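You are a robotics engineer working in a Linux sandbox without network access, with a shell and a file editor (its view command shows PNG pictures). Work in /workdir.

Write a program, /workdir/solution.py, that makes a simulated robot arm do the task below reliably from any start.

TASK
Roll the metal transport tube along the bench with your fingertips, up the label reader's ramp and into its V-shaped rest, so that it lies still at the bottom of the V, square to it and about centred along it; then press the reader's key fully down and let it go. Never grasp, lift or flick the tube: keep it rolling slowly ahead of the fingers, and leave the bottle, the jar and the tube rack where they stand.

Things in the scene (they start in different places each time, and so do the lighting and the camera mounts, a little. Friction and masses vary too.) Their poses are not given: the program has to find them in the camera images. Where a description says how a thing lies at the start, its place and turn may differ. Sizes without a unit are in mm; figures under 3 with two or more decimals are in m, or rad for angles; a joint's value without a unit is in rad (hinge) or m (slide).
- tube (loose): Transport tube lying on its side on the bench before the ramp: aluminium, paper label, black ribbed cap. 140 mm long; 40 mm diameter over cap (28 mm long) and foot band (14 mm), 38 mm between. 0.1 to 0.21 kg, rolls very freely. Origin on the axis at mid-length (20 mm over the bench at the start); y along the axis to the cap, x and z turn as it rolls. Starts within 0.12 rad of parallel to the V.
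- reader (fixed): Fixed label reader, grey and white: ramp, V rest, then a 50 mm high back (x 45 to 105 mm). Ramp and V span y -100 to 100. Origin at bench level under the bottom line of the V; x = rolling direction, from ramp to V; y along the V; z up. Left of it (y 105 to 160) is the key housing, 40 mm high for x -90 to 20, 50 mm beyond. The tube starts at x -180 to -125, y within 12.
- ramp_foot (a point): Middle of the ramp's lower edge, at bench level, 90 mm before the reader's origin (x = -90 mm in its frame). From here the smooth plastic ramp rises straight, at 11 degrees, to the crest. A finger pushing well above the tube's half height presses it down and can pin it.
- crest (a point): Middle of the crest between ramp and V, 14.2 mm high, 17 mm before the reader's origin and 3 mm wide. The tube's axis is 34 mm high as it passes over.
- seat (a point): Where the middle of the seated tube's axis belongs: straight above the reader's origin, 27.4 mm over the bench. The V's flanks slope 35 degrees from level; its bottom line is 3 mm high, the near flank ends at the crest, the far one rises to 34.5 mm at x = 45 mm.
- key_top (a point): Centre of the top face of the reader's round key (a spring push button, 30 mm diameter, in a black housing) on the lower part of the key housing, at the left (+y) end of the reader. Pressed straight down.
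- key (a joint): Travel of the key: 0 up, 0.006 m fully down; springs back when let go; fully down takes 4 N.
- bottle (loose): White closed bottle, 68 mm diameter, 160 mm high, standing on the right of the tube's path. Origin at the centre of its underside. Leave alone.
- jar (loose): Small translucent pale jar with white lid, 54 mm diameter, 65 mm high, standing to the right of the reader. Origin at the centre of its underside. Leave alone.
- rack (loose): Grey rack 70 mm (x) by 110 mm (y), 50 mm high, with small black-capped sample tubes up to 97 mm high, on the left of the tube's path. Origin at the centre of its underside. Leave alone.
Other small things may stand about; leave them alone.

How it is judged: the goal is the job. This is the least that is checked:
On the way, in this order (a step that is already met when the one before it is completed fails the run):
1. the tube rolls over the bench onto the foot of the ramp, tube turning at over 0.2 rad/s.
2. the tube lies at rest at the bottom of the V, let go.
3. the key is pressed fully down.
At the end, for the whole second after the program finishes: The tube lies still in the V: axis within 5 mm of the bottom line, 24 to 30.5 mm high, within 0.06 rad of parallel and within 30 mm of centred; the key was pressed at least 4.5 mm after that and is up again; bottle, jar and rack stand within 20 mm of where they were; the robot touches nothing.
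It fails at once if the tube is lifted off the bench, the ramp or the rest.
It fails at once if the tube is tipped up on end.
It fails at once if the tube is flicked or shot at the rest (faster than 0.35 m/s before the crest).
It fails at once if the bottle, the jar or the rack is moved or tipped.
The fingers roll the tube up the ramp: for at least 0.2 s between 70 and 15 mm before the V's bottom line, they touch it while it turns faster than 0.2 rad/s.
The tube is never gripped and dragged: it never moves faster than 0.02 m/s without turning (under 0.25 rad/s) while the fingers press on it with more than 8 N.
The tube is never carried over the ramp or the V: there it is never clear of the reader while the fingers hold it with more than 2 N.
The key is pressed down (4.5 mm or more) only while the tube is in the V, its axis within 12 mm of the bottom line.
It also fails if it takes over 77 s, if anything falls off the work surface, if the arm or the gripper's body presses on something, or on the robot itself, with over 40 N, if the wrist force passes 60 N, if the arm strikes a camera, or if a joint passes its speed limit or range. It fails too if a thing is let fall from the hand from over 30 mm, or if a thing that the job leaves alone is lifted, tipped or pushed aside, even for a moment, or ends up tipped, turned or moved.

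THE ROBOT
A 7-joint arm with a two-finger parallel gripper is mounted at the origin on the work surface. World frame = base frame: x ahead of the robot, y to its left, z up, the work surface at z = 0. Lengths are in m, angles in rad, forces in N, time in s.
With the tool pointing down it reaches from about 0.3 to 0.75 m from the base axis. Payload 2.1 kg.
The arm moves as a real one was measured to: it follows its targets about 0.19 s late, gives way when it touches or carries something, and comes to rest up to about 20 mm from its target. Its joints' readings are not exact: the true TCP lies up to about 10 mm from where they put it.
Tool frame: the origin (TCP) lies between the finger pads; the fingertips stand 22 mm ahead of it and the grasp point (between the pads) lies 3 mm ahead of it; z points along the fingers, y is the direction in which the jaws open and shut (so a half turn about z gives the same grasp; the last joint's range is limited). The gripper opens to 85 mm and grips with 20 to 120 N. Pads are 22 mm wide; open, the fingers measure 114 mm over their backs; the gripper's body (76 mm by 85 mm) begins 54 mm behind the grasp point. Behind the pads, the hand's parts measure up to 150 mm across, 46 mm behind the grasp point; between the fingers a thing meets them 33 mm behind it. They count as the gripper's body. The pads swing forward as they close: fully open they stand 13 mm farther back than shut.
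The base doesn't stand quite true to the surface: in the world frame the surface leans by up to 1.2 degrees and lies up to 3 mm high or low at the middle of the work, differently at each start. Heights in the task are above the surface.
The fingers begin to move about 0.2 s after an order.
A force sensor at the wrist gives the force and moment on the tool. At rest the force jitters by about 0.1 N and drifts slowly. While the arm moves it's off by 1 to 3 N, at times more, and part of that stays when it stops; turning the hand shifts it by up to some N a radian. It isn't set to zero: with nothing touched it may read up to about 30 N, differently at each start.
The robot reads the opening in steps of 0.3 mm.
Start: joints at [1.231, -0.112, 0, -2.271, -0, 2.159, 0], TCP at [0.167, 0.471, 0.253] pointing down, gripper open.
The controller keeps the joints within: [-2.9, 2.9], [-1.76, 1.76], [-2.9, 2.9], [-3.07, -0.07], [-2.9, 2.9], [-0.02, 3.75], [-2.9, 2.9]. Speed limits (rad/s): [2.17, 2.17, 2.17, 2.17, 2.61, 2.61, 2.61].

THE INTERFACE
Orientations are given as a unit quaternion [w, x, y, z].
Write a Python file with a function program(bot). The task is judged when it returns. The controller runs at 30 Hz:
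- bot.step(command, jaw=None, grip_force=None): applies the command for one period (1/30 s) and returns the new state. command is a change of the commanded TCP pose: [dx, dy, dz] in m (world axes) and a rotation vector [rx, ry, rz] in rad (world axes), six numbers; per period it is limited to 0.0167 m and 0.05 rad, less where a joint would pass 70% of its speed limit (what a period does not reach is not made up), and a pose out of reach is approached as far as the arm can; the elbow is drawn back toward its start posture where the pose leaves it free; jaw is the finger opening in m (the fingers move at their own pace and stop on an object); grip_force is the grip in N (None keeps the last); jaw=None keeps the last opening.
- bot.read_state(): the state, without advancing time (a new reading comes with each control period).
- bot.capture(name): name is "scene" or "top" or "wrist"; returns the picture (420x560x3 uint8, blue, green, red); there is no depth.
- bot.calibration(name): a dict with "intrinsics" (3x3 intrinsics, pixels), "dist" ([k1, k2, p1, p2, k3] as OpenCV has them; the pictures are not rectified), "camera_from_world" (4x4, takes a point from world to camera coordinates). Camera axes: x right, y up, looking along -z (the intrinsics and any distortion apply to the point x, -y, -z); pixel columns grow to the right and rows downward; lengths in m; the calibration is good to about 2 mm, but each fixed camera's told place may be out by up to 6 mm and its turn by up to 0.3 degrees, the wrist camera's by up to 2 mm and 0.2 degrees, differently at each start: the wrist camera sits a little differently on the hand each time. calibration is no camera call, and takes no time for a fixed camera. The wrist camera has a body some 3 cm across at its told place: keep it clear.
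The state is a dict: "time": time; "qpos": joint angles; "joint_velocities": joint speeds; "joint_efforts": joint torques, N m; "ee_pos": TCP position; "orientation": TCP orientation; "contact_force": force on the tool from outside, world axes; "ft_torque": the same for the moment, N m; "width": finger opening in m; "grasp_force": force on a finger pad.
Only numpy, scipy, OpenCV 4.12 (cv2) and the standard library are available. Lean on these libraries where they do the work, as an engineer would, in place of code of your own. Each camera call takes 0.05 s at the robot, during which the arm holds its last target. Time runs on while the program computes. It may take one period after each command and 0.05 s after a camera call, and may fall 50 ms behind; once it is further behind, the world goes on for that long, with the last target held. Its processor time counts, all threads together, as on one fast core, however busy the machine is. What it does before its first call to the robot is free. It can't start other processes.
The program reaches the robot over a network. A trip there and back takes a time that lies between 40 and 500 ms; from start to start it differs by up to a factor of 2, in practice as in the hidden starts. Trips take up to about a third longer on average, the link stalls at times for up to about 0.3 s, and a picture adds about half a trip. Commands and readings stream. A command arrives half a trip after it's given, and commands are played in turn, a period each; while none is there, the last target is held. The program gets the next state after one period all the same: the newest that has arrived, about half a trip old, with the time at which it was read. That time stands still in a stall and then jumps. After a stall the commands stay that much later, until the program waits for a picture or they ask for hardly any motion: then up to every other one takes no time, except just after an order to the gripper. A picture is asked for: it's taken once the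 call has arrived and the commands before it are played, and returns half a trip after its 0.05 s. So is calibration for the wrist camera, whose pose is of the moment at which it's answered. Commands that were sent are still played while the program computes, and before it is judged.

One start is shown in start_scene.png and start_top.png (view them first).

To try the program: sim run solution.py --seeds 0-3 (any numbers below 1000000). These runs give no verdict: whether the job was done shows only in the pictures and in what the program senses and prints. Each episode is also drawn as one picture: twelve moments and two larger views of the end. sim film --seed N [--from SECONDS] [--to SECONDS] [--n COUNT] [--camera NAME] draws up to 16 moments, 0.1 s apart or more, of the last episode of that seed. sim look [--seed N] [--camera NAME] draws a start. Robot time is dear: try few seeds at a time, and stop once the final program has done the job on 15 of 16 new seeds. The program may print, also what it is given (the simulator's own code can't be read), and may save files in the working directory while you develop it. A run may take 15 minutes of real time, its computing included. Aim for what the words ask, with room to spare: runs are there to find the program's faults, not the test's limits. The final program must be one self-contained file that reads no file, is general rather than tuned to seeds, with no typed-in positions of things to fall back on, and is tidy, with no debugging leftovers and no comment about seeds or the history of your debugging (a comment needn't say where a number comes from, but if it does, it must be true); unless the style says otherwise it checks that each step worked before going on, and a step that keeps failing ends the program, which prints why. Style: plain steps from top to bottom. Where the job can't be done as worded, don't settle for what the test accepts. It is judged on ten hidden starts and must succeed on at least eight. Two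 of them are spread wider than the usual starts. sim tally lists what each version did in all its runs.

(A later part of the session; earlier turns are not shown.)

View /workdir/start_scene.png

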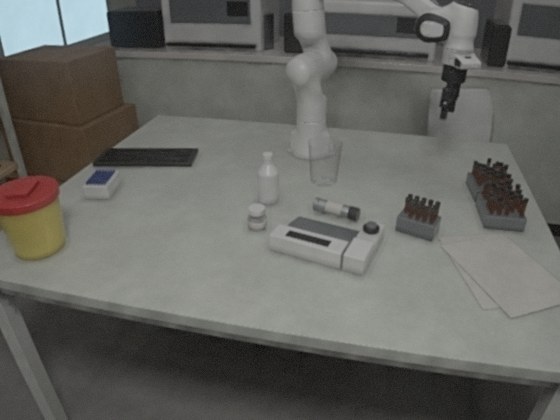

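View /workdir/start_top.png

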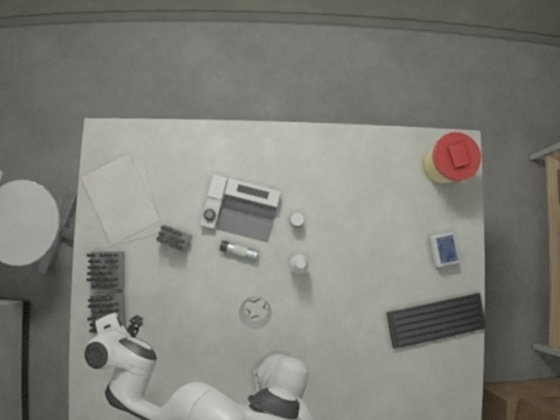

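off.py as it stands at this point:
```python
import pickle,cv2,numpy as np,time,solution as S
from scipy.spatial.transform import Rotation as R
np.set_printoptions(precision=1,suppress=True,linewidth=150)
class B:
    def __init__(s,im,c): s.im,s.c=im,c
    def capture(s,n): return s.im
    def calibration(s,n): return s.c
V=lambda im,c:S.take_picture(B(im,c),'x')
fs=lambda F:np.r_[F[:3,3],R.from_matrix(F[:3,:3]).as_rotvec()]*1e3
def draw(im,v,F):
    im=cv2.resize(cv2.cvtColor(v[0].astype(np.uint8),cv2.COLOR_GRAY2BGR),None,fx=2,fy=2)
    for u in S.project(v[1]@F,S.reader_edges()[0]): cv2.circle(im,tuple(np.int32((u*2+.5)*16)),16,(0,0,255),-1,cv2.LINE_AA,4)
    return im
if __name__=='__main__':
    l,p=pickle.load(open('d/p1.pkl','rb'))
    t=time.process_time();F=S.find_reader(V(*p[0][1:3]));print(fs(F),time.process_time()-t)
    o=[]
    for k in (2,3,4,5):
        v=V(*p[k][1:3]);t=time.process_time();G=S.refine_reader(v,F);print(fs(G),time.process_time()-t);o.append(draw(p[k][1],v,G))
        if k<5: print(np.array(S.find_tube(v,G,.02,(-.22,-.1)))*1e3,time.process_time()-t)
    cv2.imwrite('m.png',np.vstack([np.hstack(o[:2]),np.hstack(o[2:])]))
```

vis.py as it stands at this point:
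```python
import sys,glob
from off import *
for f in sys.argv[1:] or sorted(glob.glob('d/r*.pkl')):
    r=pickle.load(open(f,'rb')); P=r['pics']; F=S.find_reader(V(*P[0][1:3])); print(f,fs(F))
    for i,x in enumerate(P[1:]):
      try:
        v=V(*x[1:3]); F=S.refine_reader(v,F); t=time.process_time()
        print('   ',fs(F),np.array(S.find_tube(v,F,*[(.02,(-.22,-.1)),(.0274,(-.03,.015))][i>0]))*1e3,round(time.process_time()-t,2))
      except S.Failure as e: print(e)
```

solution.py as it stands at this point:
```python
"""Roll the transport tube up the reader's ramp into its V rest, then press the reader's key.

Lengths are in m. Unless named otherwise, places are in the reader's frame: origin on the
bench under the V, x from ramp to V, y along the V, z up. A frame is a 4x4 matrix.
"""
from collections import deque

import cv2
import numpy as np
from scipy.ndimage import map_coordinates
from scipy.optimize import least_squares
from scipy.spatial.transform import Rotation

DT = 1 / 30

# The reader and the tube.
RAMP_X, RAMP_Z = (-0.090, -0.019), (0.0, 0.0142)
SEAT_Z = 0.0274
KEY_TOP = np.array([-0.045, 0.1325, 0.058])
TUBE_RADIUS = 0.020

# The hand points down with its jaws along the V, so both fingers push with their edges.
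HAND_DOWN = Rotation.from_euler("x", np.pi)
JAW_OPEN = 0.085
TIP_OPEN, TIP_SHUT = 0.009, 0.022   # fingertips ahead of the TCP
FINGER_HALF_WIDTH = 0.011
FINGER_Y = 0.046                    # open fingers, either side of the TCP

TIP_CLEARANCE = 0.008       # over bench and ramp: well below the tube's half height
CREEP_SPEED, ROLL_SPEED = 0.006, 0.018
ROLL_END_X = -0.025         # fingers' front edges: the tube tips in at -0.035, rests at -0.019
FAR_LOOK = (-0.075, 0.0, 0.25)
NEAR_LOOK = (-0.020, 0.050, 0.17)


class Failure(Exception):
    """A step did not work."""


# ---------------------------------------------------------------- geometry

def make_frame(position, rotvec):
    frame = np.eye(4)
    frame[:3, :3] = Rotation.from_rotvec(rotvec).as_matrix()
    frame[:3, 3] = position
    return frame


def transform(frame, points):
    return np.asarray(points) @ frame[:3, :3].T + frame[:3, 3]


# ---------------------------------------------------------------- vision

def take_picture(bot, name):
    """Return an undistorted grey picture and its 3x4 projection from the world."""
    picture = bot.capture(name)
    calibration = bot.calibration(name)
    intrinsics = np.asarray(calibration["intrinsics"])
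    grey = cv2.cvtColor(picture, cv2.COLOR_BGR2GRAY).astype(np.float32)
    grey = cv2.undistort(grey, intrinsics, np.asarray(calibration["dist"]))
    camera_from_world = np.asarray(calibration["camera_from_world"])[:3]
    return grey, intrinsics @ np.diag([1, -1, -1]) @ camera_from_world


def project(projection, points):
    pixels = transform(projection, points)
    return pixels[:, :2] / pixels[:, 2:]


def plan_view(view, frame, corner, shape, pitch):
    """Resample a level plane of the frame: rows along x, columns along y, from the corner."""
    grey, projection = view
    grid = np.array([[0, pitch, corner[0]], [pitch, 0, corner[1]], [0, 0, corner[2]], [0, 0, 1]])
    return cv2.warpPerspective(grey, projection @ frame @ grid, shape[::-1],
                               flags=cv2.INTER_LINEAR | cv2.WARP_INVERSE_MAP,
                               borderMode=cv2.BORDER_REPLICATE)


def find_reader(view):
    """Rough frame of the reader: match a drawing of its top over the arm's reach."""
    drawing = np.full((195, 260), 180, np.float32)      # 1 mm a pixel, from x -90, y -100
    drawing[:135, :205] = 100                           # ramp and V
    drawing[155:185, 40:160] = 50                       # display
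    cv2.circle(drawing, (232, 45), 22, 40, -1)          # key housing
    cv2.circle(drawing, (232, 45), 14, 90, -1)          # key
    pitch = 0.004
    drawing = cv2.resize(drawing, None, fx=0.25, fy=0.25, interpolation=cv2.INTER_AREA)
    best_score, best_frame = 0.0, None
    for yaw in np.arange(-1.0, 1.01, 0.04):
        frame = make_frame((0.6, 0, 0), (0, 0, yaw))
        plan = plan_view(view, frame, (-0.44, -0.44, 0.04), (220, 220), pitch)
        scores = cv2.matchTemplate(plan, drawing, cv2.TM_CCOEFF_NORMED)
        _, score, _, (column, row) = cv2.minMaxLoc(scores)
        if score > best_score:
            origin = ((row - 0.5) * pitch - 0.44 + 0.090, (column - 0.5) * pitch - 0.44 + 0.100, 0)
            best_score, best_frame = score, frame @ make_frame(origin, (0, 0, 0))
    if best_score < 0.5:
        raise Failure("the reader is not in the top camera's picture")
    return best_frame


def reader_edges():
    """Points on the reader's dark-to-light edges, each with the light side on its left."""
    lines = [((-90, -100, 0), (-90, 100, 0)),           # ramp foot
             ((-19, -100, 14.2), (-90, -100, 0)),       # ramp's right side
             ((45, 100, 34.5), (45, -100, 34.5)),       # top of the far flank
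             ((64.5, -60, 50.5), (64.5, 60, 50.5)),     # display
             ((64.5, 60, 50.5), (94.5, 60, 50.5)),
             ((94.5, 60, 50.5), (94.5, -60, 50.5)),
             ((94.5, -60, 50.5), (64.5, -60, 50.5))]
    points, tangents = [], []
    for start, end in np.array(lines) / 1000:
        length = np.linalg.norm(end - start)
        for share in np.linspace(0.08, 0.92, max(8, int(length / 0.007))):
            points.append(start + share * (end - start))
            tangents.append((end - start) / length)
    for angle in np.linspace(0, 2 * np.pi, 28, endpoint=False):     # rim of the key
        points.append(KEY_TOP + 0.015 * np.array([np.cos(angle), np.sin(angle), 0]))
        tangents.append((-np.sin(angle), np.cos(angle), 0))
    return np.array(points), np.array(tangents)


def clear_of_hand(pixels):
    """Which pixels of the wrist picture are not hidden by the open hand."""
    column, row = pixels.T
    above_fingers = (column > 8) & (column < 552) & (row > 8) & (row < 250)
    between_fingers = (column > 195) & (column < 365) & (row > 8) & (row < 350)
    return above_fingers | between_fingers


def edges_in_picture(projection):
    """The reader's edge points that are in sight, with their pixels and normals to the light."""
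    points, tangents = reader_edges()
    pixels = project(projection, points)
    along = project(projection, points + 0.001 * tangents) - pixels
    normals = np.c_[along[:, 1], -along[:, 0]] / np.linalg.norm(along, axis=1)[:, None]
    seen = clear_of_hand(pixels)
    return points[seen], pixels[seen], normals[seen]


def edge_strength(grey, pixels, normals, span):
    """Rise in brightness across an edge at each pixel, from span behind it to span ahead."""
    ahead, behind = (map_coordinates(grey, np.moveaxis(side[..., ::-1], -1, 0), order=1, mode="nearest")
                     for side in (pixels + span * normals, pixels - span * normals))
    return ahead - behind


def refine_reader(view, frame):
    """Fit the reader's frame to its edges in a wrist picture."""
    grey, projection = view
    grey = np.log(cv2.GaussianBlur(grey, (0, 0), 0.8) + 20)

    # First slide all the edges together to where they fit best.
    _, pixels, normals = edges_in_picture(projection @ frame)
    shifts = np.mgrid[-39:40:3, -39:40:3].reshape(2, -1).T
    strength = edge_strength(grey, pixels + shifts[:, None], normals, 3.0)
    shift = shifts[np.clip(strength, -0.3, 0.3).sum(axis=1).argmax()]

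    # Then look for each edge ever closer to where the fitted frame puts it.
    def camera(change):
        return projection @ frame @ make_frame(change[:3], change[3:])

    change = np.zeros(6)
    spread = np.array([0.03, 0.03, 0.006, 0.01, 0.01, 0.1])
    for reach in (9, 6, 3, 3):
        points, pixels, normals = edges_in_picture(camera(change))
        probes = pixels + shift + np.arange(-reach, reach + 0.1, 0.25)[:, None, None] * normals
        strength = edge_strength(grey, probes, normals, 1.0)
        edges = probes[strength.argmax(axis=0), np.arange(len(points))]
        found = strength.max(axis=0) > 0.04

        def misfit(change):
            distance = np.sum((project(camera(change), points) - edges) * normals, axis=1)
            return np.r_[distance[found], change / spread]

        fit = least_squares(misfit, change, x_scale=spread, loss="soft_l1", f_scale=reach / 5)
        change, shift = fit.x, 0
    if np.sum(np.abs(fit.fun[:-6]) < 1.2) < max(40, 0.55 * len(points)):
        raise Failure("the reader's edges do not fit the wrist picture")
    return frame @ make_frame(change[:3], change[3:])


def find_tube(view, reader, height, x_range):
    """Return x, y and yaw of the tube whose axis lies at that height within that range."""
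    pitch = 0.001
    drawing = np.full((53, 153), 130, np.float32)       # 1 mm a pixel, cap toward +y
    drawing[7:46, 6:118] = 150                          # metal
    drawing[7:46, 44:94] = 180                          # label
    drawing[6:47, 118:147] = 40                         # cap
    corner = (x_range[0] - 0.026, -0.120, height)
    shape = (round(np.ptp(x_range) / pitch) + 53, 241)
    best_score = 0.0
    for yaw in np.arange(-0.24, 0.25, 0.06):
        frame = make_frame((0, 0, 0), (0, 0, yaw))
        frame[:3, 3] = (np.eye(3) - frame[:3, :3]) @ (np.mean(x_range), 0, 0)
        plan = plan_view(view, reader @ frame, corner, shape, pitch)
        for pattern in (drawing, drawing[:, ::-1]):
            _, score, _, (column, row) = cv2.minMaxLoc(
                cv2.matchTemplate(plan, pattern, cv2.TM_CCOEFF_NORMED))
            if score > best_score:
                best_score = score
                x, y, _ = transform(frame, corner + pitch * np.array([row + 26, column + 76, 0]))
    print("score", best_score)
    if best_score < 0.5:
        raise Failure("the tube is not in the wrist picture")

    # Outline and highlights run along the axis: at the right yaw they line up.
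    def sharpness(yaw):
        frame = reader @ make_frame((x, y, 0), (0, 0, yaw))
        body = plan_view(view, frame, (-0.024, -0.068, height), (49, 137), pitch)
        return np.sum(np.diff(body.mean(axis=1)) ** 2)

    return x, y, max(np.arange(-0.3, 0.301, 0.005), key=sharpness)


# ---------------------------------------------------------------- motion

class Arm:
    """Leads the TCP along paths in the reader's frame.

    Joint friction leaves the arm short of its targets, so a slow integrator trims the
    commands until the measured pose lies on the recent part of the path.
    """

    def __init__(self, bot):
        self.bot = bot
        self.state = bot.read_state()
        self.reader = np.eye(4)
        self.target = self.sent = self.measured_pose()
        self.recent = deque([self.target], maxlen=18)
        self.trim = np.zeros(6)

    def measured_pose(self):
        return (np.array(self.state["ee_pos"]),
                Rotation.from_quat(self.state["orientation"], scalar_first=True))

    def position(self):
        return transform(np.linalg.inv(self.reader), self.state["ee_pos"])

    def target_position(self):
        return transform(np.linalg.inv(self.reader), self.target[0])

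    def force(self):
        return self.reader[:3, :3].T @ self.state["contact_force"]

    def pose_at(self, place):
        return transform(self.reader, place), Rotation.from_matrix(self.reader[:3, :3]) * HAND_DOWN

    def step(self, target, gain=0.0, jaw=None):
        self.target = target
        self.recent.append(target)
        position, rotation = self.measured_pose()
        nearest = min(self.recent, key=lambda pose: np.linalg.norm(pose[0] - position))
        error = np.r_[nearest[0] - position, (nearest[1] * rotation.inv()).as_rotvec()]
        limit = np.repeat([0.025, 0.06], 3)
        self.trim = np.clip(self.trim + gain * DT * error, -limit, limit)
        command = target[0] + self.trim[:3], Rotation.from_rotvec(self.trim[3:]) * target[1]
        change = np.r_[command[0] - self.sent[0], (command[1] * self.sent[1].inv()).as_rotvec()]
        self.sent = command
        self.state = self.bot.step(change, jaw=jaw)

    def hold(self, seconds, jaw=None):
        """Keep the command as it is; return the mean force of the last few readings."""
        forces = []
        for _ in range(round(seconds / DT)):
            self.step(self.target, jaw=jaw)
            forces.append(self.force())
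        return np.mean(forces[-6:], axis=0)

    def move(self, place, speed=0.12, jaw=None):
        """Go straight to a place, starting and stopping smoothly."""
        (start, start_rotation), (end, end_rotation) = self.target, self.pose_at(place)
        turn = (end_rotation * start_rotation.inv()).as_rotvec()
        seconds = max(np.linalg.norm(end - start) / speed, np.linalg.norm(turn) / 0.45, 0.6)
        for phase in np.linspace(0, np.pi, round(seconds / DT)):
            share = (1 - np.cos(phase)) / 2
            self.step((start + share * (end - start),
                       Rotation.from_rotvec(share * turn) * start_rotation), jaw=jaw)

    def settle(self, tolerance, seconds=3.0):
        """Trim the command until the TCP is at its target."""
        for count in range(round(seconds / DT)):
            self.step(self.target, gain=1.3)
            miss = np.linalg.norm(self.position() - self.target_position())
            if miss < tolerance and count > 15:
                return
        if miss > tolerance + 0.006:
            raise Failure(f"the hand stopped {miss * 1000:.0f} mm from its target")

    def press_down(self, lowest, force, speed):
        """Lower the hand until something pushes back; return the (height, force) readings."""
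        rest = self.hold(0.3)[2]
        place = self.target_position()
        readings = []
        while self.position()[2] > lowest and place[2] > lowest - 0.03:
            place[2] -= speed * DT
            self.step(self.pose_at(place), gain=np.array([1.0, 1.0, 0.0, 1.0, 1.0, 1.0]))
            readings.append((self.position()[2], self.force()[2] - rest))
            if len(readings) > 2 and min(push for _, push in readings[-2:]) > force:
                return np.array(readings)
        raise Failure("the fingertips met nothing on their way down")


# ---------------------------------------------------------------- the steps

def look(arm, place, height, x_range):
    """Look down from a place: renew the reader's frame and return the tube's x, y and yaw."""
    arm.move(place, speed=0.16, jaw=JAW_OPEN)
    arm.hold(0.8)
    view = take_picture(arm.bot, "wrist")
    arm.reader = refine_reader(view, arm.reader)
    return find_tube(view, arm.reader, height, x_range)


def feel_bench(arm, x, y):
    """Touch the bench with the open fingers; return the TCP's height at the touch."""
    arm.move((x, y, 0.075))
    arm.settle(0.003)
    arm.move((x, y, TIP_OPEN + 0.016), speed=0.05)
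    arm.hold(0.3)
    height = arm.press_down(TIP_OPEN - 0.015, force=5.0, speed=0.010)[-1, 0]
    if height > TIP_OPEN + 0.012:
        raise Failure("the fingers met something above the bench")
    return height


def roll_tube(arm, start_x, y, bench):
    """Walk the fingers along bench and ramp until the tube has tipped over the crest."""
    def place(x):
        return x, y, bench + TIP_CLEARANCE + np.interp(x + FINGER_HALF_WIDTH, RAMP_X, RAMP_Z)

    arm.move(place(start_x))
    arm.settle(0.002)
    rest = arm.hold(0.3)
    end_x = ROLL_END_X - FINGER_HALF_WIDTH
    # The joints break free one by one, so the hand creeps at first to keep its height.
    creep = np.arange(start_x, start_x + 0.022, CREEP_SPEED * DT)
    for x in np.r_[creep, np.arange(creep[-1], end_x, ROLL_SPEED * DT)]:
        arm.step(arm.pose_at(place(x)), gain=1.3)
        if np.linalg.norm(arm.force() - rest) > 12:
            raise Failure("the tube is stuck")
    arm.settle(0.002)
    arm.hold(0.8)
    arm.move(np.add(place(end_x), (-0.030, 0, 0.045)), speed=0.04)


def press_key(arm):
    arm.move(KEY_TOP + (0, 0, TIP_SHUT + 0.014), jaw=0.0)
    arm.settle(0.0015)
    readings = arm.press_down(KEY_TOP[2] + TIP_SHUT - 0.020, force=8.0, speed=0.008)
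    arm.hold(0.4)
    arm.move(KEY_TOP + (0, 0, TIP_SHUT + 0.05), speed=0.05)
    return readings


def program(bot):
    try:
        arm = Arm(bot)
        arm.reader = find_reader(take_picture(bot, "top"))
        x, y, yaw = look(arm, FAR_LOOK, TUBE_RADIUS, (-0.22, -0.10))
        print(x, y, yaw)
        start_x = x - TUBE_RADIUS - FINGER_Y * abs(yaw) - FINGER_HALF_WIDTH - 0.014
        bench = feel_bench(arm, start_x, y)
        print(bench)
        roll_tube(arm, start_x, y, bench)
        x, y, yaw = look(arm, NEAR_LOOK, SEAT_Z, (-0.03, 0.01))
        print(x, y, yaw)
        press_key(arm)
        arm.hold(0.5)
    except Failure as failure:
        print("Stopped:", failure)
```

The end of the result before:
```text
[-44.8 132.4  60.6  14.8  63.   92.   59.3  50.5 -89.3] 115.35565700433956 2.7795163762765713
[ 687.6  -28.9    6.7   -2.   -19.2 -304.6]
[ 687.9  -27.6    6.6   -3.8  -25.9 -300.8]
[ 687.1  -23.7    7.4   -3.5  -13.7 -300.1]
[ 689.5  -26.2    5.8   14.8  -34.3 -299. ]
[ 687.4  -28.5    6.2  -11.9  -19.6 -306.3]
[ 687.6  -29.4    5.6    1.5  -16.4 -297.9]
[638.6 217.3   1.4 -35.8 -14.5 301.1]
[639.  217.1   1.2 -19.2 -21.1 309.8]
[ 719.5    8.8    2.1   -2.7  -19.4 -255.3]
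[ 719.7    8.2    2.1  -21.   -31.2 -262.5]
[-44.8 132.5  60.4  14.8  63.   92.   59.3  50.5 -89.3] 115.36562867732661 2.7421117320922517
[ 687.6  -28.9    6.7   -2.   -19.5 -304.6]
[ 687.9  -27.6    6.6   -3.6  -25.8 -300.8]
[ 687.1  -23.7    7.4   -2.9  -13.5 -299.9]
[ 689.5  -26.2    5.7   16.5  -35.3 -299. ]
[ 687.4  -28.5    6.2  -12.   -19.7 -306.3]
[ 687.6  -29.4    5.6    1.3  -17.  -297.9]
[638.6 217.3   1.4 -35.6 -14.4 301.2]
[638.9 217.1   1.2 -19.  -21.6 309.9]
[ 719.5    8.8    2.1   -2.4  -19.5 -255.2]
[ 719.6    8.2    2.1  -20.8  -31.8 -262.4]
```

```bash
cd /workdir; cat solution.py > probe.py; cat >> probe.py <<'E'

def program(bot):
    arm = Arm(bot)
    arm.reader = find_reader(take_picture(bot, "top"))
    look(arm, FAR_LOOK, TUBE_RADIUS, (-0.22, -0.10))
    print(arm.reader)
    for x, y, z in [(0.06, 0.1325, .05), (0.0, 0.1325, .04), (-0.045, 0.1325, .068), (-0.045, 0.21, 0), (0.075, -0.08, .05), (-0.045, -0.13, 0)]:
        if (x, y) == (-0.045, 0.21): continue
        arm.move((x, y, 0.115), jaw=0.0); arm.settle(0.003, 1.5)
        arm.move((x, y, z + 0.036), speed=.06)
        r = arm.press_down(z, 6.5, 0.012)
        print((x, y, z), np.round(arm.position() * 1e3, 1), arm.state['ee_pos'])
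        arm.move((x, y, 0.115))
E
sim run probe.py --seeds 2
```

```text
seed 2: stopped at 8.68 s: the program stopped with an error, or used up its computing time (8.68 s)
  peaks (forces smoothed over 0.04 s; joint_speed as a share of its limit): {'wrist_N': 5.54, 'joint_speed': 0.59}
  printed:
    Traceback (most recent call last):
      File "/workdir/probe.py", line 381, in program
        arm.move((x, y, 0.115), jaw=0.0); arm.settle(0.003, 1.5)
                                          ~~~~~~~~~~^^^^^^^^^^^^
      File "/workdir/probe.py", line 289, in settle
        raise Failure(f"the hand stopped {miss * 1000:.0f} mm from its target")
    program.Failure: the hand stopped 14 mm from its target
    score 0.8096255660057068
    [[ 9.66988408e-01  2.54646351e-01  9.41562868e-03  7.20011072e-01]
     [-2.54648499e-01  9.67033175e-01 -9.90179869e-04  8.97941494e-03]
     [-9.35737099e-03 -1.44018325e-03  9.99955182e-01 -2.64669279e-04]
     [ 0.00000000e+00  0.00000000e+00  0.00000000e+00  1.00000000e+00]]
seed 2 drawn, picture: /workdir/pics/film_6_2.png
1 run
```

```bash
cd /workdir; sed -i 's/for x, y, z in \[(0.06, 0.1325, .05), (0.0, 0.1325, .04), (-0.045, 0.1325, .068), (-0.045, 0.21, 0), (0.075, -0.08, .05), (-0.045, -0.13, 0)\]/for x, y, z in [(0.04, 0.1325, .05), (0.0, 0.1325, .04), (-0.045, 0.1325, .068), (0.062, -0.08, .05), (-0.105, -0.0, 0)]/' probe.py; sim run probe.py --seeds 1
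```

```text
seed 1: ran (38.98 s, 0.06 s of it while the program computed)
  peaks (forces smoothed over 0.04 s; joint_speed as a share of its limit): {'wrist_N': 9.51, 'joint_speed': 0.39}
  printed:
    score 0.7525411248207092
    [[ 9.54474816e-01 -2.98070273e-01  1.14863917e-02  6.38847561e-01]
     [ 2.97440379e-01  9.53952337e-01  3.87834883e-02  2.17635767e-01]
     [-2.25176752e-02 -3.36013462e-02  9.99181617e-01 -3.97298088e-04]
     [ 0.00000000e+00  0.00000000e+00  0.00000000e+00  1.00000000e+00]]
    (0.04, 0.1325, 0.05) [ 40.3 132.8  79.1] [0.63860815 0.35935121 0.07331374]
    (0.0, 0.1325, 0.04) [ -3.9 131.7  68.5] [0.59668008 0.34478939 0.06373636]
    (-0.045, 0.1325, 0.068) [-48.2 131.9  84. ] [0.55452977 0.33236046 0.08016108]
    (0.062, -0.08, 0.05) [ 65.4 -80.2  71.2] [0.72603548 0.1633192  0.07200442]
    (-0.105, -0.0, 0) [-1.064e+02 -1.000e-01  2.230e+01] [0.53758298 0.18674285 0.02425438]
seed 1 drawn, picture: /workdir/pics/film_7_1.png
1 run
```

```bash
cd /workdir; cat >> ba.py <<'E'
print('level')
def res(x):
    P,_=model(x[:9]); o=[[(x[7]-50.5)*3,(x[2]-62)*20,(x[8]+90)*10]]
    for i,((v,G),(e,n,ok)) in enumerate(zip(views,obs)):
        c=x[9+4*i:13+4*i]/1e3; o.append(np.sum((S.project(v[1]@S.make_frame(c[:3],(0,0,c[3])),P)-e)*n,1)[ok])
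    return np.concatenate(o)
r=least_squares(res,np.r_[q,np.concatenate([fs(G)[[0,1,2,5]] for v,G in views])],loss='soft_l1',f_scale=.4); print(r.x[:9],r.cost,np.percentile(abs(r.fun),[50,80,95])*10); print(r.x[9:].reshape(-1,4))
E
python ba.py | sed -n '/level/,$p'
```

```text
level
[-46.7 132.   62.   14.7  62.9  92.6  59.8  50.6 -89.7] 138.5097810811905 [ 3.2  7.2 19.5]
[[ 687.8  -29.1    5.9 -305.5]
 [ 688.2  -27.5    5.6 -300.1]
 [ 687.1  -23.9    7.3 -298.1]
 [ 689.6  -26.8    6.1 -297. ]
 [ 687.5  -28.6    5.6 -301.8]
 [ 687.9  -29.7    4.5 -301.6]
 [ 638.8  217.7    0.9  314.4]
 [ 639.2  217.2    0.7  314.8]
 [ 719.7    8.6    1.4 -254.7]
 [ 719.9    8.1    1.2 -255. ]]
```

```bash
cd /workdir; cat > solution.py <<'E'
"""Roll the transport tube up the reader's ramp into its V rest, then press the reader's key.

Lengths are in m. Unless named otherwise, places are in the reader's frame: origin on the
bench under the V, x from ramp to V, y along the V, z up. A frame is a level 4x4 matrix.
"""
from collections import deque, namedtuple

import cv2
import numpy as np
from scipy.ndimage import map_coordinates
from scipy.optimize import least_squares
from scipy.spatial.transform import Rotation

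DT = 1 / 30

# The shapes of the reader and the tube.
RAMP_X, RAMP_Z = (-0.090, -0.019), (0.0, 0.0142)
SEAT_Z = 0.0274
KEY_TOP = np.array([-0.046, 0.1325, 0.062])
KEY_RADIUS, KEY_TRAVEL = 0.015, 0.006
TUBE_RADIUS = 0.020

# The hand points down with its jaws along the V, so both fingers push with their edges.
HAND_DOWN = Rotation.from_euler("x", np.pi)
JAW_OPEN = 0.085
TIP_OPEN, TIP_SHUT = 0.009, 0.022       # fingertips ahead of the TCP
FINGER_HALF_WIDTH = 0.011

FAR_LOOK = (-0.080, 0.0, 0.28)          # shows the whole reader and the bench before it
NEAR_LOOK = (-0.022, 0.050, 0.17)       # shows the V and the key
TIP_CLEARANCE = 0.009                   # over bench and ramp: well below the tube's half height
CREEP_SPEED, ROLL_SPEED = 0.006, 0.018
ROLL_END_X = -0.025     # fingers' front edges: the tube tips in at -0.036 and rests from -0.020 on

Tube = namedtuple("Tube", "x y yaw")


class Failure(Exception):
    """A step did not work."""


# ---------------------------------------------------------------- geometry

def make_frame(position, yaw):
    frame = np.eye(4)
    frame[:3, :3] = Rotation.from_euler("z", yaw).as_matrix()
    frame[:3, 3] = position
    return frame


def transform(frame, points):
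    return np.asarray(points) @ frame[:3, :3].T + frame[:3, 3]


def project(projection, points):
    pixels = transform(projection, points)
    return pixels[:, :2] / pixels[:, 2:]


# ---------------------------------------------------------------- vision

def take_picture(bot, name):
    """Return a view: an undistorted grey picture and its 3x4 projection from the world."""
    picture = bot.capture(name)
    calibration = bot.calibration(name)
    intrinsics = np.asarray(calibration["intrinsics"])
    grey = cv2.cvtColor(picture, cv2.COLOR_BGR2GRAY).astype(np.float32)
    grey = cv2.undistort(grey, intrinsics, np.asarray(calibration["dist"]))
    camera_from_world = np.asarray(calibration["camera_from_world"])[:3]
    return grey, intrinsics @ np.diag([1, -1, -1]) @ camera_from_world


def plan_view(view, frame, shape, pitch):
    """Resample the frame's xy plane around its origin: rows along x, columns along y."""
    grey, projection = view
    x, y = -pitch * (np.array(shape) - 1) / 2
    grid = np.array([[0, pitch, x], [pitch, 0, y], [0, 0, 0], [0, 0, 1]])
    return cv2.warpPerspective(grey, projection @ frame @ grid, shape[::-1],
                               flags=cv2.INTER_LINEAR | cv2.WARP_INVERSE_MAP,
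                               borderMode=cv2.BORDER_REPLICATE)


def match_drawing(view, drawing, centre, shape, pitch, yaws):
    """Search a plan view about the centre frame; return the best score and the drawing's frame."""
    matches = []
    for yaw in yaws:
        frame = centre @ make_frame((0, 0, 0), yaw)
        scores = cv2.matchTemplate(plan_view(view, frame, shape, pitch), drawing, cv2.TM_CCOEFF_NORMED)
        _, score, _, spot = cv2.minMaxLoc(scores)
        x, y = pitch * (spot[::-1] - (np.array(scores.shape) - 1) / 2)
        matches.append((score, frame @ make_frame((x, y, 0), 0)))
    return max(matches, key=lambda match: match[0])


def find_reader(bot):
    """Rough frame of the reader: match a drawing of its top in the top camera's picture."""
    drawing = np.full((196, 260), 180, np.float32)      # 1 mm a pixel, from x -90, y -100
    drawing[:135, :205] = 100                           # ramp and V
    drawing[153:183, 40:160] = 50                       # display
    cv2.circle(drawing, (232, 44), 22, 40, -1)          # key housing
    cv2.circle(drawing, (232, 44), 14, 90, -1)          # key
    drawing = cv2.resize(drawing, None, fx=0.25, fy=0.25, interpolation=cv2.INTER_AREA)
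    within_reach = make_frame((0.55, 0, 0.04), 0)
    for _ in range(2):
        score, middle = match_drawing(take_picture(bot, "top"), drawing, within_reach,
                                      (300, 300), 0.004, np.arange(-1.0, 1.01, 0.04))
        if score > 0.5:
            return middle @ make_frame((-0.008, -0.030, -0.04), 0)
    raise Failure("the reader is not in the top camera's picture")


def reader_edges():
    """Points on the reader's dark-to-light edges, and directions with the light on their left."""
    lines_mm = [((-90, -100, 0), (-90, 100, 0)),        # ramp foot
                ((-19, -100, 14.2), (-90, -100, 0)),    # ramp's right side
                ((45, 100, 34.5), (45, -100, 34.5)),    # top of the far flank
                ((63, -60, 50.5), (63, 60, 50.5)),      # display, four sides
                ((63, 60, 50.5), (93, 60, 50.5)),
                ((93, 60, 50.5), (93, -60, 50.5)),
                ((93, -60, 50.5), (63, -60, 50.5))]
    points, tangents = [], []
    for start, end in np.array(lines_mm) / 1000:
        length = np.linalg.norm(end - start)
        for share in np.linspace(0.08, 0.92, max(8, int(length / 0.007))):
            points.append(start + share * (end - start))
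            tangents.append((end - start) / length)
    for angle in np.linspace(0, 2 * np.pi, 28, endpoint=False):     # rim of the key
        points.append(KEY_TOP + KEY_RADIUS * np.array([np.cos(angle), np.sin(angle), 0]))
        tangents.append((-np.sin(angle), np.cos(angle), 0))
    return np.array(points), np.array(tangents)


def edges_in_sight(projection):
    """The edge points that the open hand does not hide, their pixels and normals to the light."""
    points, tangents = reader_edges()
    pixels = project(projection, points)
    along = project(projection, points + 0.001 * tangents) - pixels
    normals = np.c_[along[:, 1], -along[:, 0]] / np.linalg.norm(along, axis=1)[:, None]
    column, row = pixels.T
    above_fingers = (column > 8) & (column < 552) & (row < 250)
    between_fingers = (column > 195) & (column < 365) & (row < 350)
    seen = (row > 8) & (above_fingers | between_fingers)
    return points[seen], pixels[seen], normals[seen]


def edge_strength(grey, pixels, across):
    """Rise in brightness over each pixel, from one step across before it to one after it."""
    after, before = (map_coordinates(grey, [side[..., 1], side[..., 0]], order=1, mode="nearest")
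                     for side in (pixels + across, pixels - across))
    return after - before


def refine_reader(view, frame):
    """Fit the reader's position and yaw to its edges in a wrist picture."""
    grey, projection = view
    grey = np.log(cv2.GaussianBlur(grey, (0, 0), 0.8) + 20)

    # First slide all the edges together to where they fit best.
    _, pixels, normals = edges_in_sight(projection @ frame)
    shifts = np.mgrid[-39:40:3, -39:40:3].reshape(2, -1).T
    strength = edge_strength(grey, pixels + shifts[:, None], 3 * normals)
    shift = shifts[np.clip(strength, -0.3, 0.3).sum(axis=1).argmax()]

    # Then look for each edge ever closer to where the fitted frame puts it.
    def camera(change):
        return projection @ frame @ make_frame(change[:3], change[3])

    def misfit(change, points, edges, normals):
        return np.sum((project(camera(change), points) - edges) * normals, axis=1)

    change = np.zeros(4)
    for reach in (9, 6, 3, 3):
        points, pixels, normals = edges_in_sight(camera(change))
        probes = pixels + shift + np.arange(-reach, reach + 0.1, 0.25)[:, None, None] * normals
        strength = edge_strength(grey, probes, normals)
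        edges = probes[strength.argmax(axis=0), np.arange(len(points))]
        found = strength.max(axis=0) > 0.04
        if found.sum() < 40:
            raise Failure("too few of the reader's edges are in the wrist picture")
        fit = least_squares(misfit, change, args=(points[found], edges[found], normals[found]),
                            x_scale=(0.01, 0.01, 0.01, 0.1), loss="soft_l1", f_scale=reach / 5)
        change, shift = fit.x, 0
    if np.sum(np.abs(fit.fun) < 1.5) < 0.6 * len(points):
        raise Failure("the reader's edges do not fit the wrist picture")
    return frame @ make_frame(change[:3], change[3])


def find_tube(view, reader, around):
    """Find the tube within 60 mm of a place, at that place's height."""
    pitch = 0.001
    drawing = np.full((53, 153), 130, np.float32)       # cap toward +y
    drawing[7:46, 6:118] = 150                          # metal
    drawing[7:46, 44:94] = 180                          # label
    drawing[6:47, 118:147] = 40                         # cap
    yaws = np.linspace(-0.24, 0.24, 9)
    score, frame = match_drawing(view, drawing, reader @ make_frame(around, 0), (173, 241), pitch,
                                 np.r_[yaws, yaws + np.pi])
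    if score < 0.5:
        raise Failure("the tube is not in the wrist picture")

    # Outline and highlights run along the axis: at the right yaw they line up.
    def sharpness(frame):
        return np.sum(np.diff(plan_view(view, frame, (49, 137), pitch).mean(axis=1)) ** 2)

    frame = max((frame @ make_frame((0, 0, 0), yaw) for yaw in np.linspace(-0.15, 0.15, 61)),
                key=sharpness)

    # Shadows pull the match aside, so centre it between the two sides of the black cap.
    cap = plan_view(view, frame @ make_frame((0, 0.056, 0), 0), (69, 18), pitch)
    rise = np.gradient(np.log(cap.mean(axis=1) + 20))
    offset = pitch * (np.argmax(rise[40:] - rise[:-40]) - 14)
    frame = np.linalg.inv(reader) @ frame @ make_frame((offset, 0, 0), 0)
    return Tube(frame[0, 3], frame[1, 3], np.arctan(frame[1, 0] / frame[0, 0]))


# ---------------------------------------------------------------- motion

class Arm:
    """Leads the TCP along paths in the reader's frame.

    Joint friction leaves the arm short of its targets, so a slow integrator trims the
    commands until the measured pose lies on the recent part of the path.
    """

    def __init__(self, bot, reader):
        self.bot = bot
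        self.reader = reader
        self.state = bot.read_state()
        self.target = self.sent = self.measured_pose()
        self.recent = deque([self.target], maxlen=18)
        self.trim = np.zeros(6)

    def measured_pose(self):
        return (np.array(self.state["ee_pos"]),
                Rotation.from_quat(self.state["orientation"], scalar_first=True))

    def pose_at(self, place):
        return transform(self.reader, place), Rotation.from_matrix(self.reader[:3, :3]) * HAND_DOWN

    def height(self):
        return self.state["ee_pos"][2] - self.reader[2, 3]

    def force(self):
        return np.array(self.state["contact_force"])

    def step(self, target, gain=0.0, jaw=None):
        self.target = target
        self.recent.append(target)
        position, rotation = self.measured_pose()
        nearest = min(self.recent, key=lambda pose: np.linalg.norm(pose[0] - position))
        error = np.r_[nearest[0] - position, (nearest[1] * rotation.inv()).as_rotvec()]
        limit = np.repeat([0.03, 0.06], 3)
        self.trim = np.clip(self.trim + gain * DT * error, -limit, limit)
        command = target[0] + self.trim[:3], Rotation.from_rotvec(self.trim[3:]) * target[1]
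        change = np.r_[command[0] - self.sent[0], (command[1] * self.sent[1].inv()).as_rotvec()]
        self.sent = command
        self.state = self.bot.step(change, jaw=jaw)

    def hold(self, seconds):
        """Keep the command as it is; return the mean force of the last few readings."""
        forces = []
        for _ in range(round(seconds / DT)):
            self.step(self.target)
            forces.append(self.force())
        return np.mean(forces[-6:], axis=0)

    def move(self, place, speed=0.12, jaw=None):
        """Go straight to a place, starting and stopping smoothly."""
        (start, start_rotation), (end, end_rotation) = self.target, self.pose_at(place)
        turn = (end_rotation * start_rotation.inv()).as_rotvec()
        seconds = max(np.linalg.norm(end - start) / speed, np.linalg.norm(turn) / 0.45, 0.6)
        for phase in np.linspace(0, np.pi, round(seconds / DT)):
            share = (1 - np.cos(phase)) / 2
            self.step((start + share * (end - start),
                       Rotation.from_rotvec(share * turn) * start_rotation), jaw=jaw)

    def settle(self, tolerance):
        """Trim the command until the TCP is at its target."""
        for count in range(round(4.0 / DT)):
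            self.step(self.target, gain=1.3)
            miss = np.linalg.norm(self.state["ee_pos"] - self.target[0])
            if miss < tolerance and count > 15:
                return
        if miss > tolerance + 0.005:
            raise Failure(f"the hand stopped {miss * 1000:.0f} mm from its target")

    def press_down(self, lowest, force, speed):
        """Lower the hand until it is stopped with that force; return heights and forces on the way."""
        rest = self.hold(0.6)[2]
        position, rotation = self.target
        heights, forces = [], []
        for drop in np.arange(0, self.height() - lowest + 0.04, speed * DT):
            self.step((position - (0, 0, drop), rotation), gain=np.array([1, 1, 0, 1, 1, 1]))
            heights.append(self.height())
            forces.append(self.force()[2] - rest)
            stopped = len(heights) > 5 and np.ptp(heights[-5:]) < 0.0004
            if (stopped and min(forces[-2:]) > force) or forces[-1] > 20:
                return np.array(heights), np.array(forces)
            if heights[-1] < lowest:
                break
        raise Failure("the fingertips met nothing firm on their way down")


# ---------------------------------------------------------------- the steps

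def look(arm, place, around):
    """Look down from a place: renew the reader's frame and find the tube around another."""
    for nudge in ((0, 0, 0), (-0.010, 0.015, 0.020), (-0.010, -0.015, 0.030)):
        arm.move(np.add(place, nudge), speed=0.14, jaw=JAW_OPEN)
        arm.hold(0.8)
        view = take_picture(arm.bot, "wrist")
        try:
            arm.reader = refine_reader(view, arm.reader)
            return find_tube(view, arm.reader, around)
        except Failure as failure:
            reason = failure
    raise reason


def feel_bench(arm, x, y):
    """Touch the bench with the open fingers; return the TCP's height at the touch."""
    arm.move((x, y, 0.075))
    arm.settle(0.003)
    arm.move((x, y, TIP_OPEN + 0.018), speed=0.05)
    heights, _ = arm.press_down(TIP_OPEN - 0.015, force=4.5, speed=0.010)
    if heights[-1] > TIP_OPEN + 0.012:
        raise Failure("the fingers met something above the bench")
    return heights[-1]


def roll_tube(arm, start_x, y, bench):
    """Lead the fingers along bench and ramp until the tube has tipped over the crest."""
    def place(x):
        return x, y, bench + TIP_CLEARANCE + np.interp(x + FINGER_HALF_WIDTH, RAMP_X, RAMP_Z)

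    arm.move(place(start_x))
    arm.settle(0.002)
    rest = arm.hold(0.3)

    # The joints break free one by one, so the hand creeps at first to keep its height.
    end_x = ROLL_END_X - FINGER_HALF_WIDTH
    creep = np.arange(start_x, start_x + 0.022, CREEP_SPEED * DT)
    for x in np.r_[creep, np.arange(creep[-1], end_x, ROLL_SPEED * DT)]:
        arm.step(arm.pose_at(place(x)), gain=1.3)
        if np.linalg.norm(arm.force() - rest) > 12:
            raise Failure("the tube or the fingers are stuck")
    arm.settle(0.002)
    arm.hold(0.8)
    arm.move(np.add(place(end_x), (-0.030, 0, 0.045)), speed=0.04)


def press_key(arm):
    """Press the key to its stop with the shut fingers, and let it go."""
    touch = KEY_TOP + (0, 0, TIP_SHUT)
    for _ in range(2):
        arm.move(touch + (0, 0, 0.040), jaw=0.0)
        arm.hold(0.5)
        if arm.state["width"] > 0.004:
            arm.hold(1.5)
        arm.move(touch + (0, 0, 0.016), speed=0.04)
        arm.settle(0.0015)
        heights, forces = arm.press_down(touch[2] - 0.020, force=8.0, speed=0.008)
        pressed = arm.hold(0.4)[2]
        arm.move(touch + (0, 0, 0.050), speed=0.05)
        if pressed - arm.hold(0.8)[2] < 4 or arm.height() < touch[2] + 0.020:
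            raise Failure("the fingers did not come off the key")

        # The key gives under the fingers before it stops them; its housing would not.
        give = np.ptp(heights[forces > 1.5])
        if give > 0.002 and abs(heights[-1] - (touch[2] - KEY_TRAVEL)) < 0.005:
            return
    raise Failure("the key did not go fully down")


def program(bot):
    try:
        # 1. Find the reader from above, then the reader and the tube from the wrist.
        arm = Arm(bot, find_reader(bot))
        tube = look(arm, FAR_LOOK, around=(-0.160, 0, TUBE_RADIUS))

        # 2. Feel for the bench just behind the tube. A skewed tube has a trailing end and
        #    drifts toward it, so the hand starts farther back and a little to that side.
        x = tube.x - TUBE_RADIUS - FINGER_HALF_WIDTH - 0.016 - 0.06 * abs(tube.yaw)
        y = tube.y + 0.07 * tube.yaw
        bench = feel_bench(arm, x, y)

        # 3. Roll the tube into the V.
        roll_tube(arm, x, y, bench)

        # 4. See that it lies there.
        tube = look(arm, NEAR_LOOK, around=(-0.030, 0, SEAT_Z))
        where = f"{tube.x * 1000:.0f} mm across, {tube.y * 1000:.0f} mm along, {tube.yaw:.2f} rad askew"
        if abs(tube.x) > 0.006 or abs(tube.y) > 0.030 or abs(tube.yaw) > 0.06:
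            raise Failure(f"the tube is not seated in the V: {where}")

        # 5. Press the key and let it go.
        press_key(arm)
        print(f"Done: tube seated ({where}), key pressed and let go.")
    except Failure as failure:
        print(f"Stopped: {failure}.")
E
cat > vis.py <<'E'
import sys,glob
from off import *
for f in sys.argv[1:] or sorted(glob.glob('d/r*.pkl')):
    r=pickle.load(open(f,'rb')); P=r['pics']; t=time.process_time(); F=S.find_reader(B(*P[0][1:3])); print(f,fs(F),round(time.process_time()-t,2))
    for i,x in enumerate(P[1:]):
      try:
        v=V(*x[1:3]); t=time.process_time(); F=S.refine_reader(v,F)
        print('   ',fs(F),np.array(S.find_tube(v,F,[(-.16,0,.02),(-.03,0,.0274)][i>0]))*1e3,round(time.process_time()-t,2))
      except S.Failure as e: print(e)
E
python vis.py
for s in $(seq 8 39); do sim look --seed $s --camera top >/dev/null; done; ls pics | grep look | wc -l
cat > tops.py <<'E'
from off import *
import glob
c=pickle.load(open('d/p0.pkl','rb'))['top'][1]
md=S.match_drawing; sc=[]
def spy(*a): r=md(*a); sc.append(r[0]); return r
S.match_drawing=spy; o=[]
for i in list(range(1,9))+list(range(14,46)):
    im=cv2.imread(f'pics/look_{i}.png'); F=S.find_reader(B(im,c)); print(i,round(sc[-1],2),fs(F)[[0,1,5]],round(np.hypot(*F[:2,3]),3))
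    v=V(im,c); o.append(S.plan_view(v,F@S.make_frame((-.15,0,.03),0),(240,220),.003)[::-1,::-1])
cv2.imwrite('m.png',np.vstack([np.hstack(o[i:i+8]) for i in range(0,40,8)]))
E
python tops.py
```

View /workdir/m.png

```text
d/r028_192.pkl [ 684.7  -19.4    0.     0.     0.  -320. ] 0.23
    [ 687.6  -28.8    5.2    0.     0.  -299.9] [-136.2   13.1   35. ] 0.13
    [ 687.9  -30.2    4.1    0.     0.  -298.3] [  6.   11.9 -10. ] 0.13
d/r447_712.pkl [621.3 236.9   0.    0.    0.  280. ] 0.29
    [639.4 217.7  -0.1   0.    0.  317.9] [-164.     0.9  -30. ] 0.16
    [639.4 217.1  -0.2   0.    0.  317.2] [-2.3 -5.7 -5. ] 0.13
d/r808_611.pkl [ 719.5   17.8    0.     0.     0.  -280. ] 0.3
    [ 720.     8.5    0.6    0.     0.  -252.5] [-149.2    9.4 -130. ] 0.15
    [ 720.2    7.7    0.5    0.     0.  -250.8] [ -3.  -2. -10.] 0.13
45
1 0.91 [ 684.7  -19.4 -320. ] 0.685
2 0.88 [623.1 218.1 320. ] 0.66
3 0.91 [ 712.5   13.6 -320. ] 0.713
4 0.88 [ 644.1 -100.3   40. ] 0.652
5 0.84 [ 686.2 -104.1 -320. ] 0.694
6 0.9 [ 614.5  -14.5 -160. ] 0.615
7 0.88 [ 551.6  -36.5 -120. ] 0.553
8 0.87 [ 669.5  -44.6 -200. ] 0.671
14 0.85 [597.7  68.5 160. ] 0.602
15 0.88 [678.4 -59.7 200. ] 0.681
16 0.88 [ 635.    42.2 -280. ] 0.636
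17 0.88 [ 619.   -27.1 -320. ] 0.62
18 0.89 [ 598.3   37.6 -240. ] 0.6
19 0.91 [ 673.6  125.9 -160. ] 0.685
20 0.87 [681.5 -55.  200. ] 0.684
21 0.89 [ 651.5  160.2 -320. ] 0.671
22 0.89 [639.5 -59.3 -80. ] 0.642
23 0.9 [ 674.6 -119.8 -120. ] 0.685
24 0.84 [ 712.7  -87.6 -320. ] 0.718
25 0.89 [ 630.2   95.6 -320. ] 0.637
26 0.87 [644. -92.   0.] 0.651
27 0.89 [ 627.6  -84.7 -280. ] 0.633
28 0.89 [609.5  -8.9 120. ] 0.61
29 0.88 [ 674.1  105.8 -280. ] 0.682
30 0.9 [668.9 -80.8 -40. ] 0.674
31 0.85 [ 675.6 -110.4  -80. ] 0.685
32 0.88 [694.5  21.4 120. ] 0.695
33 0.85 [ 684.3 -159.4 -160. ] 0.703
34 0.84 [ 574.5   93.  -320. ] 0.582
35 0.9 [ 606.9  -79.4 -120. ] 0.612
36 0.91 [582.1 -25.5  80. ] 0.583
37 0.84 [673. -77. -40.] 0.677
38 0.9 [ 657.6  -93.6 -120. ] 0.664
39 0.89 [ 627.1  -72.8 -200. ] 0.631
40 0.89 [647.7 108.2  80. ] 0.657
41 0.81 [598.7 -60.9 280. ] 0.602
42 0.88 [691.1 -67.5 -80. ] 0.694
43 0.91 [611.8 131.5 160. ] 0.626
44 0.84 [ 682.5 -158.8   40. ] 0.701
45 0.86 [ 578.8  -11.5 -120. ] 0.579
[ WARN:0@7.217] global loadsave.cpp:1063 imwrite_ Unsupported depth image for selected encoder is fallbacked to CV_8U.
```

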